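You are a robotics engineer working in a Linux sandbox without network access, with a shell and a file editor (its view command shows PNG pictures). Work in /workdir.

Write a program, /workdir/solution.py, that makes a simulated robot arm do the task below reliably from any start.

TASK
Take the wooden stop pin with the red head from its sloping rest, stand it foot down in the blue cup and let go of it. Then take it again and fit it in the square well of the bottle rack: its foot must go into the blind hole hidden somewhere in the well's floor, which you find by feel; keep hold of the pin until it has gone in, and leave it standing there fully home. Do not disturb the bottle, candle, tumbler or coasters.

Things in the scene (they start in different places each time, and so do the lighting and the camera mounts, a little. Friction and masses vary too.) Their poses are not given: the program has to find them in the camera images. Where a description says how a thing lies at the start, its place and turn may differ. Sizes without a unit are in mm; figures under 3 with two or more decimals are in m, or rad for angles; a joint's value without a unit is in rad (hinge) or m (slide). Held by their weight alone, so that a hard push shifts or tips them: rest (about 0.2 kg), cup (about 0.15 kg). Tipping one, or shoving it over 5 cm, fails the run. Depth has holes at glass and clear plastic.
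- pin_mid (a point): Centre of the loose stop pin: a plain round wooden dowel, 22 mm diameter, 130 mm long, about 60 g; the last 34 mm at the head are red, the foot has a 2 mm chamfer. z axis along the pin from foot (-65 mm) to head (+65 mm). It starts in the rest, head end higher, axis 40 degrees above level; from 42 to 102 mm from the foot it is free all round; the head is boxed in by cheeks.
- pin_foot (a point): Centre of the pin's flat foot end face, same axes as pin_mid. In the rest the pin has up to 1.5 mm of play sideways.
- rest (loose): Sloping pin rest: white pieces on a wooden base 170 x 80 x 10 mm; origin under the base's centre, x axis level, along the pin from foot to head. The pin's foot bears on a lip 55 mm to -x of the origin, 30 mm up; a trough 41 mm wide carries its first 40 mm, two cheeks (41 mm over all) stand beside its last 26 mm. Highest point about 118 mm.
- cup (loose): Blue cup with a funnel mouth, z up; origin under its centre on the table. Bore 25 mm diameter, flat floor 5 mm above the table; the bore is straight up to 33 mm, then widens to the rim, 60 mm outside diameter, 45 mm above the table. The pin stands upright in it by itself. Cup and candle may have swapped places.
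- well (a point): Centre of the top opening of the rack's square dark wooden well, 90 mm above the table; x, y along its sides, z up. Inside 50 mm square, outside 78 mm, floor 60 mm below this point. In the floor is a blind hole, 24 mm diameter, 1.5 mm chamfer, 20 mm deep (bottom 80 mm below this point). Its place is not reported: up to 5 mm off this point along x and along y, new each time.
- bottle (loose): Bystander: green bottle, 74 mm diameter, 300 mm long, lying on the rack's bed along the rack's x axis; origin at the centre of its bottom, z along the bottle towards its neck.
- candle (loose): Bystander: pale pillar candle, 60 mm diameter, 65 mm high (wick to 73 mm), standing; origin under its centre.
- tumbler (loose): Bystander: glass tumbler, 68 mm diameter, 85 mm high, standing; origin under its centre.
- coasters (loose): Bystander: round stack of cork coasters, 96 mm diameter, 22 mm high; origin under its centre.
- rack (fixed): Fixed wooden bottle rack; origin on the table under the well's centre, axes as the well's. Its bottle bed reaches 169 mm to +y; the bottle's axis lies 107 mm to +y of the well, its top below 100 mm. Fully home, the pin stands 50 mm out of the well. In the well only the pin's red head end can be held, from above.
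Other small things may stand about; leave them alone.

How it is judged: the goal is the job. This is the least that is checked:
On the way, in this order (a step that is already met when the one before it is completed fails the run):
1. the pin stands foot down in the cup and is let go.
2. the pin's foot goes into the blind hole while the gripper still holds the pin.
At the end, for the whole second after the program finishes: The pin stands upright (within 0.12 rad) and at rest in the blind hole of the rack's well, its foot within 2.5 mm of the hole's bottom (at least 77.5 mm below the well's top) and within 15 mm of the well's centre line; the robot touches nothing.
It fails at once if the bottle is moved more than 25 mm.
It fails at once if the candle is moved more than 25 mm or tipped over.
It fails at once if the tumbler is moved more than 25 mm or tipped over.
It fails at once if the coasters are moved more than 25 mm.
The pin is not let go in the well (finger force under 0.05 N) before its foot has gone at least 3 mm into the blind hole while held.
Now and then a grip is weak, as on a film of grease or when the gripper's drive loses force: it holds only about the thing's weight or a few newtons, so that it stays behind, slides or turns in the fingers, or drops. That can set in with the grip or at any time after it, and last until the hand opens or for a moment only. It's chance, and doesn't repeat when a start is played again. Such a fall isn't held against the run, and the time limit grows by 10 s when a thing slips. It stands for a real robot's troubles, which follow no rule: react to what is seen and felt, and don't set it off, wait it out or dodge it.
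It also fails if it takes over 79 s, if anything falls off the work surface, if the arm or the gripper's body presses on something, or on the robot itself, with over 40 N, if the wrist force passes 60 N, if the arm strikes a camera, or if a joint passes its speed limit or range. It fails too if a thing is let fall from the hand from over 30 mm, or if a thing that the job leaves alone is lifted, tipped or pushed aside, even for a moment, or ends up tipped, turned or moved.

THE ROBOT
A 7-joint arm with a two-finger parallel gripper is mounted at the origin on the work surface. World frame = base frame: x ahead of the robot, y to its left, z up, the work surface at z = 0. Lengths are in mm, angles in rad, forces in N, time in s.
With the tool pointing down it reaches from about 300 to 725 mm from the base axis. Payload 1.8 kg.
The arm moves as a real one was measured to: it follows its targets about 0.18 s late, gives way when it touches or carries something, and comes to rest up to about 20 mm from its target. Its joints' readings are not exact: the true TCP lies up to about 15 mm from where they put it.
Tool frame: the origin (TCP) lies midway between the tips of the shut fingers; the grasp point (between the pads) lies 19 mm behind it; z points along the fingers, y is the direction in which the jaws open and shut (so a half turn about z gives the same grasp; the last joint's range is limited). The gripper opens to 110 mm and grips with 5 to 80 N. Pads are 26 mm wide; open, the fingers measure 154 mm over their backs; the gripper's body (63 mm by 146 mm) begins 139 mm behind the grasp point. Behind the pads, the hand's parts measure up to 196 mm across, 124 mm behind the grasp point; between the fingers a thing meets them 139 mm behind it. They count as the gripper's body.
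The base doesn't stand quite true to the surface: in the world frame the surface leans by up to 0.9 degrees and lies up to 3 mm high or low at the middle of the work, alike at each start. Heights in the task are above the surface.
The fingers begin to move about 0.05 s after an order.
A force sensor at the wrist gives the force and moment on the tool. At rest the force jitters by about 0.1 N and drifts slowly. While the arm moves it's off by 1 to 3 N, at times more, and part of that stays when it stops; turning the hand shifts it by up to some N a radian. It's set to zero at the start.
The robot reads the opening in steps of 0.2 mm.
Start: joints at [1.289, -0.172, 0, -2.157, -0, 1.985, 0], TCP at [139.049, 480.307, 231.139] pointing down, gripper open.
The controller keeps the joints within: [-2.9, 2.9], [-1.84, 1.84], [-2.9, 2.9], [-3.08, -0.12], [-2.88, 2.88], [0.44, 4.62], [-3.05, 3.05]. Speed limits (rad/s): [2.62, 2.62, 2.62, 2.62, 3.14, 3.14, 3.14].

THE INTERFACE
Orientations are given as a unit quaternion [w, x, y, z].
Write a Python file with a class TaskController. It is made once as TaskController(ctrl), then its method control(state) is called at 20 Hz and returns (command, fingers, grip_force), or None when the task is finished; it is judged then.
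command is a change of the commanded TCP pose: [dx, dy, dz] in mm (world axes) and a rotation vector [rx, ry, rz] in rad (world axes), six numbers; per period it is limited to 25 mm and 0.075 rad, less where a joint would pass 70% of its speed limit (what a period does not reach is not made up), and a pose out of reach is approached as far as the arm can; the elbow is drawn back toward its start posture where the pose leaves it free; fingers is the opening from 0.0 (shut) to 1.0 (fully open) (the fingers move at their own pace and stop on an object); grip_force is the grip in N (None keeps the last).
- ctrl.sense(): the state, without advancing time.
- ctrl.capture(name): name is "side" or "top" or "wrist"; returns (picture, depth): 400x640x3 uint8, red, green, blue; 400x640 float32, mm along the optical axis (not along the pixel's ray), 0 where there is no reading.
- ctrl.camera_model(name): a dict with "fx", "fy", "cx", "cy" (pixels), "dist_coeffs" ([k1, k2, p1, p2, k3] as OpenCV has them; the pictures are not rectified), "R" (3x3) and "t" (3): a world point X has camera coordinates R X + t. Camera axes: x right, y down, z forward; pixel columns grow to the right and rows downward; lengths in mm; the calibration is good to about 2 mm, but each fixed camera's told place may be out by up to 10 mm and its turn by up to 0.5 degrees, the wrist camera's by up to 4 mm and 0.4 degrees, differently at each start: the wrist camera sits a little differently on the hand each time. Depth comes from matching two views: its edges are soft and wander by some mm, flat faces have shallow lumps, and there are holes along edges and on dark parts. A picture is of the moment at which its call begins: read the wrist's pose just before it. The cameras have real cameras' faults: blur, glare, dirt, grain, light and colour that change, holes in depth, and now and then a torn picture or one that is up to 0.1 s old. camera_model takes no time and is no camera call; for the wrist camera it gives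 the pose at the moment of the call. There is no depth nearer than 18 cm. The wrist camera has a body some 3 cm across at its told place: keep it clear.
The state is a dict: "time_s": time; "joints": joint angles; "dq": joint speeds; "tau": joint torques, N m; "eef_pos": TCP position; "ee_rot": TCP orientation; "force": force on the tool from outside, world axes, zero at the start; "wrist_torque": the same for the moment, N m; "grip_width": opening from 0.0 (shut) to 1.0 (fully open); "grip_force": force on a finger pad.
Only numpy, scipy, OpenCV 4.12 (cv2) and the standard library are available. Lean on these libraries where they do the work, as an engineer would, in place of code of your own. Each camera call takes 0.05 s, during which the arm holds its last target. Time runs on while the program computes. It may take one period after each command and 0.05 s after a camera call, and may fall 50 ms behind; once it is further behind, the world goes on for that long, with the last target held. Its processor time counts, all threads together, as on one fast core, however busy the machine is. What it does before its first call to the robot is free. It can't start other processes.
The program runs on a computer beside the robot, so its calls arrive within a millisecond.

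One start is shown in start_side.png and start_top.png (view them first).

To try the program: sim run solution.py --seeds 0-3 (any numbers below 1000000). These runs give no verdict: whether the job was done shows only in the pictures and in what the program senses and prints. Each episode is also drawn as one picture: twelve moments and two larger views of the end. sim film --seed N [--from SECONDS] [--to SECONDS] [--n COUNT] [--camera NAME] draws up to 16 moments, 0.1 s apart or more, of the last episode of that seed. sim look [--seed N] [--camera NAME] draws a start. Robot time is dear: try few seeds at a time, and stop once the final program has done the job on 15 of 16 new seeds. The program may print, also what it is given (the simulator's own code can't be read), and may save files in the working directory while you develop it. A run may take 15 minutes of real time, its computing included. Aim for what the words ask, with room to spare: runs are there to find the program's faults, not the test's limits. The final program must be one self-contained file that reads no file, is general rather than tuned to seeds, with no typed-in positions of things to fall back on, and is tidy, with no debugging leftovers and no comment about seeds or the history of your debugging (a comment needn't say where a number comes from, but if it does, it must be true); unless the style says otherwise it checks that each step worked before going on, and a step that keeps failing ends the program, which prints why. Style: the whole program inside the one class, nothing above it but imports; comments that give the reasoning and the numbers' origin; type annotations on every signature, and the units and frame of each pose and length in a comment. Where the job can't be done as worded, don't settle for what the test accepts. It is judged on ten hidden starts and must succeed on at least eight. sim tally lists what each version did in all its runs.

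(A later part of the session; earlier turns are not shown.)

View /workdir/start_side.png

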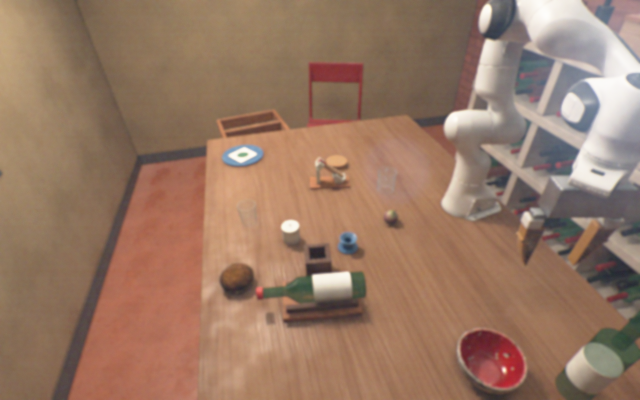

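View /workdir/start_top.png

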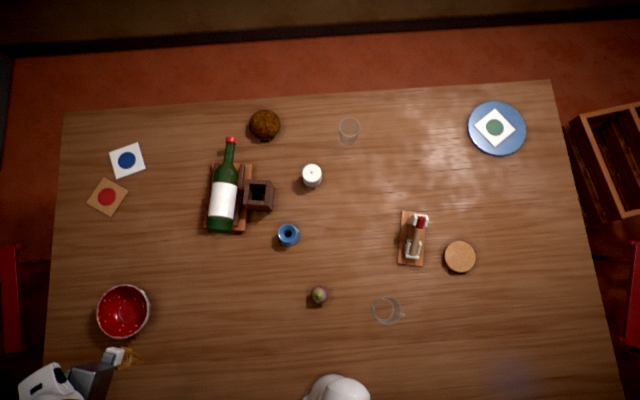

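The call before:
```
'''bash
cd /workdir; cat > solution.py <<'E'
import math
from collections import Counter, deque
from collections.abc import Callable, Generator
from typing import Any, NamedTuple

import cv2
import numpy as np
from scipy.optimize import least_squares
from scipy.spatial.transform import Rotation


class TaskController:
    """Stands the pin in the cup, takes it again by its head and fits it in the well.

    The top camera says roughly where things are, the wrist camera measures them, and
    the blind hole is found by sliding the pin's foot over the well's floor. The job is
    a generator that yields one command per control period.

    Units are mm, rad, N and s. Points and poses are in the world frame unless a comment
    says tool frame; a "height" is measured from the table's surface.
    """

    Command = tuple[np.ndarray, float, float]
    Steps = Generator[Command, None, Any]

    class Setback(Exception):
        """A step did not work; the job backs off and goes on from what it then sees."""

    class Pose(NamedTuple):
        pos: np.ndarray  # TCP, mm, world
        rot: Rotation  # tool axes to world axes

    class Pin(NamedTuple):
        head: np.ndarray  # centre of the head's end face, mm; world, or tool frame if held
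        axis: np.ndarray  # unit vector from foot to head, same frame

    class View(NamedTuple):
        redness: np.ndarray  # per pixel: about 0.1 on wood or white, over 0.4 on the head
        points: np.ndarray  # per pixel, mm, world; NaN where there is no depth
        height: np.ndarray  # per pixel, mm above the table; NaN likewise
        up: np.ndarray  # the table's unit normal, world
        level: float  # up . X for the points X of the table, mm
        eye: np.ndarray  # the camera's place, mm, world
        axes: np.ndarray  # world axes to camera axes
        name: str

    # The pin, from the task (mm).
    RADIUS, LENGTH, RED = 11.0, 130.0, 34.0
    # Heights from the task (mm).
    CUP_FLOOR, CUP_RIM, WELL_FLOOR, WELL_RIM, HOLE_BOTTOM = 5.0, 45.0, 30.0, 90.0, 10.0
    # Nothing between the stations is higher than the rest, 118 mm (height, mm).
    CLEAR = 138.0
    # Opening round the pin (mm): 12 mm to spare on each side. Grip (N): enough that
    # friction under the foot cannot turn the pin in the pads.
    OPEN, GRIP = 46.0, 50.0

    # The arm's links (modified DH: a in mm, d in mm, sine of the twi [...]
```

```text
0 cup 0.90 (0.55) [521. -64.] 0.00 | well 0.86 (0.56) [667. 269.] -0.42 | rest 0.95 (0.29) [ 584. -290.] -0.63 |  0.1 (([ 614., -313.,  117.]), ([0.14, 0.03, 0.99]))
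1 cup 0.96 (0.55) [565. -20.] 0.00 | well 0.85 (0.56) [626. 250.] 0.31 | rest 0.92 (0.42) [ 550. -301.] -0.10 |  0.09 None
2 cup 0.87 (0.54) [685.  76.] 0.00 | well 0.86 (0.56) [630. 194.] -0.31 | rest 0.92 (0.38) [ 594. -261.] -0.10 |  0.09 None
3 cup 0.82 (0.54) [677.  64.] 0.00 | well 0.88 (0.56) [564.  93.] 0.10 | rest 0.91 (0.39) [ 566. -261.] -0.10 |  0.09 (([ 603., -263.,  123.]), ([0.16, 0.18, 0.97]))
4 cup 0.93 (0.54) [ 477. -112.] 0.00 | well 0.85 (0.56) [657. 115.] -0.21 | rest 0.92 (0.38) [ 570. -277.] -0.10 |  0.09 None
5 cup 0.92 (0.54) [565.   4.] 0.00 | well 0.92 (0.54) [496. 251.] -0.10 | rest 0.91 (0.40) [ 515. -158.] 0.21 |  0.08 None
6 cup 0.88 (0.55) [577. -88.] 0.00 | well 0.92 (0.55) [516. 127.] -0.10 | rest 0.88 (0.42) [ 619. -241.] 0.31 |  0.08 None
7 cup 0.90 (0.57) [593. -84.] 0.00 | well 0.85 (0.55) [655. 217.] -0.42 | rest 0.95 (0.41) [ 457. -260.] -0.42 |  0.09 (([ 491., -273.,  115.]), ([0.27, 0.05, 0.96]))
8 cup 0.85 (0.54) [ 613. -100.] 0.00 | well 0.89 (0.55) [427. 323.] 0.42 | rest 0.97 (0.42) [ 511. -182.] -0.21 |  0.08 None
9 cup 0.82 (0.58) [ 629. -108.] 0.00 | well 0.88 (0.56) [570. 202.] 0.31 | rest 0.91 (0.37) [ 483. -350.] -0.21 |  0.08 None
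10 cup 0.87 (0.56) [573. -72.] 0.00 | well 0.90 (0.54) [569. 203.] -0.21 | rest 0.91 (0.41) [ 487. -307.] -0.31 |  0.08 None
11 cup 0.98 (0.56) [413. 108.] 0.00 | well 0.88 (0.56) [494. 282.] -0.31 | rest 0.93 (0.00) [ 507. -295.] -0.31 |  0.08 (([ 540., -306.,  117.]), ([0.09, 0.02, 1.  ]))
12 cup 0.96 (0.55) [ 473. -100.] 0.00 | well 0.89 (0.55) [441. 247.] -0.21 | rest 0.93 (0.00) [ 565. -316.] -0.42 |  0.07 None
13 cup 0.91 (0.54) [577.  48.] 0.00 | well 0.87 (0.56) [653. 231.] -0.21 | rest 0.92 (0.42) [ 526. -121.] -0.10 |  0.07 (([ 565., -123.,  119.]), ([0.31, 0.08, 0.95]))
14 cup 0.90 (0.56) [585. -48.] 0.00 | well 0.84 (0.57) [618. 130.] 0.31 | rest 0.92 (0.42) [ 526. -172.] 0.00 |  0.07 (([ 564., -172.,  121.]), ([0.16, 0.15, 0.97]))
15 cup 0.81 (0.57) [461.  96.] 0.00 | well 0.87 (0.57) [597. 175.] -0.21 | rest 0.94 (0.32) [ 490. -233.] -0.10 |  0.08 (([ 528., -236.,  118.]), ([0.22, 0.08, 0.97]))
16 cup 0.91 (0.55) [437. -68.] 0.00 | well 0.90 (0.56) [520.  67.] -0.10 | rest 0.94 (0.00) [607. -86.] 0.21 |  0.08 None
17 cup 0.98 (0.55) [ 449. -120.] 0.00 | well 0.84 (0.56) [572. 205.] 0.10 | rest 0.90 (0.43) [ 514. -247.] 0.10 |  0.09 (([ 552., -238.,  115.]), ([0.22, 0.18, 0.96]))
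18 cup 0.91 (0.54) [441. -60.] 0.00 | well 0.94 (0.58) [453. 127.] -0.21 | rest 0.87 (0.41) [ 491. -154.] 0.21 |  0.11 (([ 525., -144.,  103.]), ([0.17, 0.2 , 0.96]))
19 cup 0.93 (0.56) [589.  -4.] 0.00 | well 0.83 (0.57) [629. 227.] -0.21 | rest 0.95 (0.39) [ 638. -216.] 0.00 |  0.09 (([ 671., -213.,  111.]), ([0.08, 0.18, 0.98]))
20 cup 0.89 (0.58) [421. -44.] 0.00 | well 0.89 (0.55) [452. 236.] 0.00 | rest 0.96 (0.39) [ 603. -187.] -0.31 |  0.11 None
21 cup 0.91 (0.56) [537.  52.] 0.00 | well 0.91 (0.56) [509. 235.] -0.21 | rest 0.96 (0.42) [ 538. -217.] -0.52 |  0.09 None
22 cup 0.90 (0.56) [581.  28.] 0.00 | well 0.89 (0.56) [549. 197.] 0.21 | rest 0.95 (0.00) [ 526. -349.] -0.52 |  0.09 (([ 559., -365.,  120.]), ([0.06, 0.05, 1.  ]))
23 cup 0.89 (0.61) [701. -20.] 0.00 | well 0.85 (0.58) [485. 303.] -0.21 | rest 0.89 (0.38) [ 469. -308.] -0.42 |  0.1 (([ 503., -319.,  115.]), ([0.11, 0.18, 0.98]))
2 mount [ 2.6  -0.68  0.  ]
2 (([619.16, 197.1 ,  -3.78]), ([629.57, 193.89,   8.01]), (0.9185185185185186)) 0.018 0.094
3 (([619.14, 197.06,  -3.79]), ([629.57, 193.89,   8.01]), (0.9135802469135802)) 0.016 0.070
4 (([678.52,  76.4 ,  -4.05]), ([685.  ,  76.  ,   7.74]), (0.9907692307692308)) 0.011 0.054
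5 (([678.59,  76.33,  -4.04]), ([685.  ,  76.  ,   7.74]), (1.0)) 0.013 0.059
6 (Pin(head=([ 630.05, -263.19,  109.77]), axis=([ 0.78, -0.04,  0.62])), (112.60708112645426), (39.16923797737168), 1.6474144609886658) 0.017 0.125
7 (Pin(head=([ 629.8 , -263.08,  109.86]), axis=([ 0.78, -0.04,  0.63])), (112.64782792371449), (39.49747201704488), 1.6271219748919221) 0.015 0.123
8 (Pin(head=([ 630.05, -262.72,  110.5 ]), axis=([ 0.77, -0.03,  0.63])), (112.90550987911307), (39.81058759299779), 1.3619368711897104) 0.016 0.116
9 (Pin(head=([ 629.76, -262.53,  110.68]), axis=([ 0.76, -0.03,  0.65])), (113.08761397672873), (40.81853944369522), 1.4693186576806063) 0.013 0.115
6 mount [ 0.2  -1.13  0.  ]
2 (([519.11, 129.01,  -1.12]), ([516.18, 127.34,  -1.16]), (0.9333333333333335)) 0.016 0.107
3 (([519.11, 128.99,  -1.09]), ([516.18, 127.34,  -1.16]), (0.9111111111111112)) 0.012 0.084
4 (([573.45, -87.59,  -0.86]), ([577.  , -88.  ,  -0.36]), (1.0)) 0.016 0.060
5 (([573.51, -87.51,  -0.88]), ([577.  , -88.  ,  -0.36]), (1.0)) 0.017 0.060
6 (Pin(head=([ 660.26, -223.05,  112.31]), axis=([0.74, 0.22, 0.63])), (113.26876958810331), (39.97637770463349), 1.137544768519538) 0.017 0.133
7 (Pin(head=([ 660.39, -223.1 ,  112.3 ]), axis=([0.74, 0.22, 0.63])), (113.28332689228607), (39.856144901653984), 1.2978173705504223) 0.016 0.158
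8 (Pin(head=([ 660.85, -223.54,  112.53]), axis=([0.75, 0.22, 0.63])), (113.15412048490909), (39.60480559696505), 1.3711183222730554) 0.016 0.127
9 (Pin(head=([ 660.61, -223.57,  112.56]), axis=([0.74, 0.22, 0.63])), (113.17051629144503), (39.75642949621618), 1.2558325389594551) 0.014 0.116
8 mount [1.01 1.19 0.  ]
2 (([424.15, 326.78,  -1.65]), ([426.77, 322.98,   0.67]), (0.9259259259259259)) 0.016 0.084
3 (([424.14, 326.77,  -1.64]), ([426.77, 322.98,   0.67]), (0.9259259259259259)) 0.014 0.083
4 (([615.41, -94.34,  -2.28]), ([ 613.  , -100.  ,    0.42]), (0.956923076923077)) 0.016 0.062
5 (([615.46, -94.26,  -2.3 ]), ([ 613.  , -100.  ,    0.42]), (1.0)) 0.015 0.060
6 (Pin(head=([ 555.66, -186.62,  111.  ]), axis=([ 0.76, -0.16,  0.63])), (112.73135569282073), (39.79387815052784), 1.44817058714548) 0.016 0.108
7 (Pin(head=([ 555.47, -186.58,  111.25]), axis=([ 0.75, -0.17,  0.64])), (112.97364870102724), (40.154581813858705), 1.556953436514866) 0.015 0.125
8 (Pin(head=([ 555.95, -186.36,  111.78]), axis=([ 0.76, -0.16,  0.63])), (113.03356747975216), (39.82877759181157), 1.3841232974251283) 0.017 0.118
9 (Pin(head=([ 556.15, -186.29,  111.71]), axis=([ 0.76, -0.15,  0.63])), (112.95166596959508), (39.723303243164956), 1.4149406417412917) 0.015 0.105
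11 mount [ 2.86 -1.47  0.  ]
2 (([503.89, 281.13,  -4.04]), ([493.57, 281.89,  -2.86]), (0.8987654320987656)) 0.015 0.090
3 (([503.8 , 281.12,  -4.02]), ([493.57, 281.89,  -2.86]), (0.9037037037037039)) 0.015 0.116
4 (([422.28, 110.38,  -3.43]), ([413.  , 108.  ,  -0.94]), (1.0)) 0.015 0.049
5 (([422.32, 110.47,  -3.44]), ([413.  , 108.  ,  -0.94]), (1.0)) 0.012 0.061
6 (Pin(head=([ 556.85, -312.12,  109.51]), axis=([ 0.71, -0.32,  0.63])), (112.77051685886327), (39.461961533547885), 1.787114995952151) 0.017 0.124
7 (Pin(head=([ 556.79, -311.8 ,  109.51]), axis=([ 0.71, -0.31,  0.63])), (112.77103539306492), (39.788250233959964), 1.782924537251981) 0.016 0.128
8 (Pin(head=([ 556.93, -312.02,  110.36]), axis=([ 0.71, -0.31,  0.63])), (112.95398647967976), (39.82636465067072), 1.2165311257122053) 0.019 0.113
9 (Pin(head=([ 556.73, -312.3 ,  110.17]), axis=([ 0.7 , -0.32,  0.64])), (112.77793241325251), (39.98364525758675), 1.5969930224596383) 0.014 0.117
18 mount [ 2.35 -0.55  0.  ]
2 (([447.61, 120.51,  -0.3 ]), ([452.7 , 126.65, -13.44]), (0.8987654320987656)) 0.015 0.094
3 (([447.66, 120.42,  -0.29]), ([452.7 , 126.65, -13.44]), (0.9037037037037039)) 0.012 0.083
4 (([433.58, -66.47,   0.19]), ([441.  , -60.  , -13.93]), (1.0)) 0.013 0.055
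5 (([433.49, -66.51,   0.19]), ([441.  , -60.  , -13.93]), (1.0)) 0.011 0.045
6 (Pin(head=([ 531.18, -149.94,  112.84]), axis=([0.75, 0.19, 0.63])), (113.12910088743133), (39.89878371720905), 1.36211386016373) 0.014 0.109
7 (Pin(head=([ 531.14, -150.03,  112.72]), axis=([0.76, 0.19, 0.63])), (113.01759018982223), (39.56901474721902), 1.4339548688704453) 0.013 0.115
8 (Pin(head=([ 531.13, -150.4 ,  112.85]), axis=([0.76, 0.18, 0.63])), (112.90131471973028), (39.420968053656814), 1.3818090030597125) 0.012 0.108
9 (Pin(head=([ 530.88, -150.2 ,  113.03]), axis=([0.75, 0.19, 0.64])), (113.0770916078609), (40.335121171726875), 1.3612194940171074) 0.016 0.097
```

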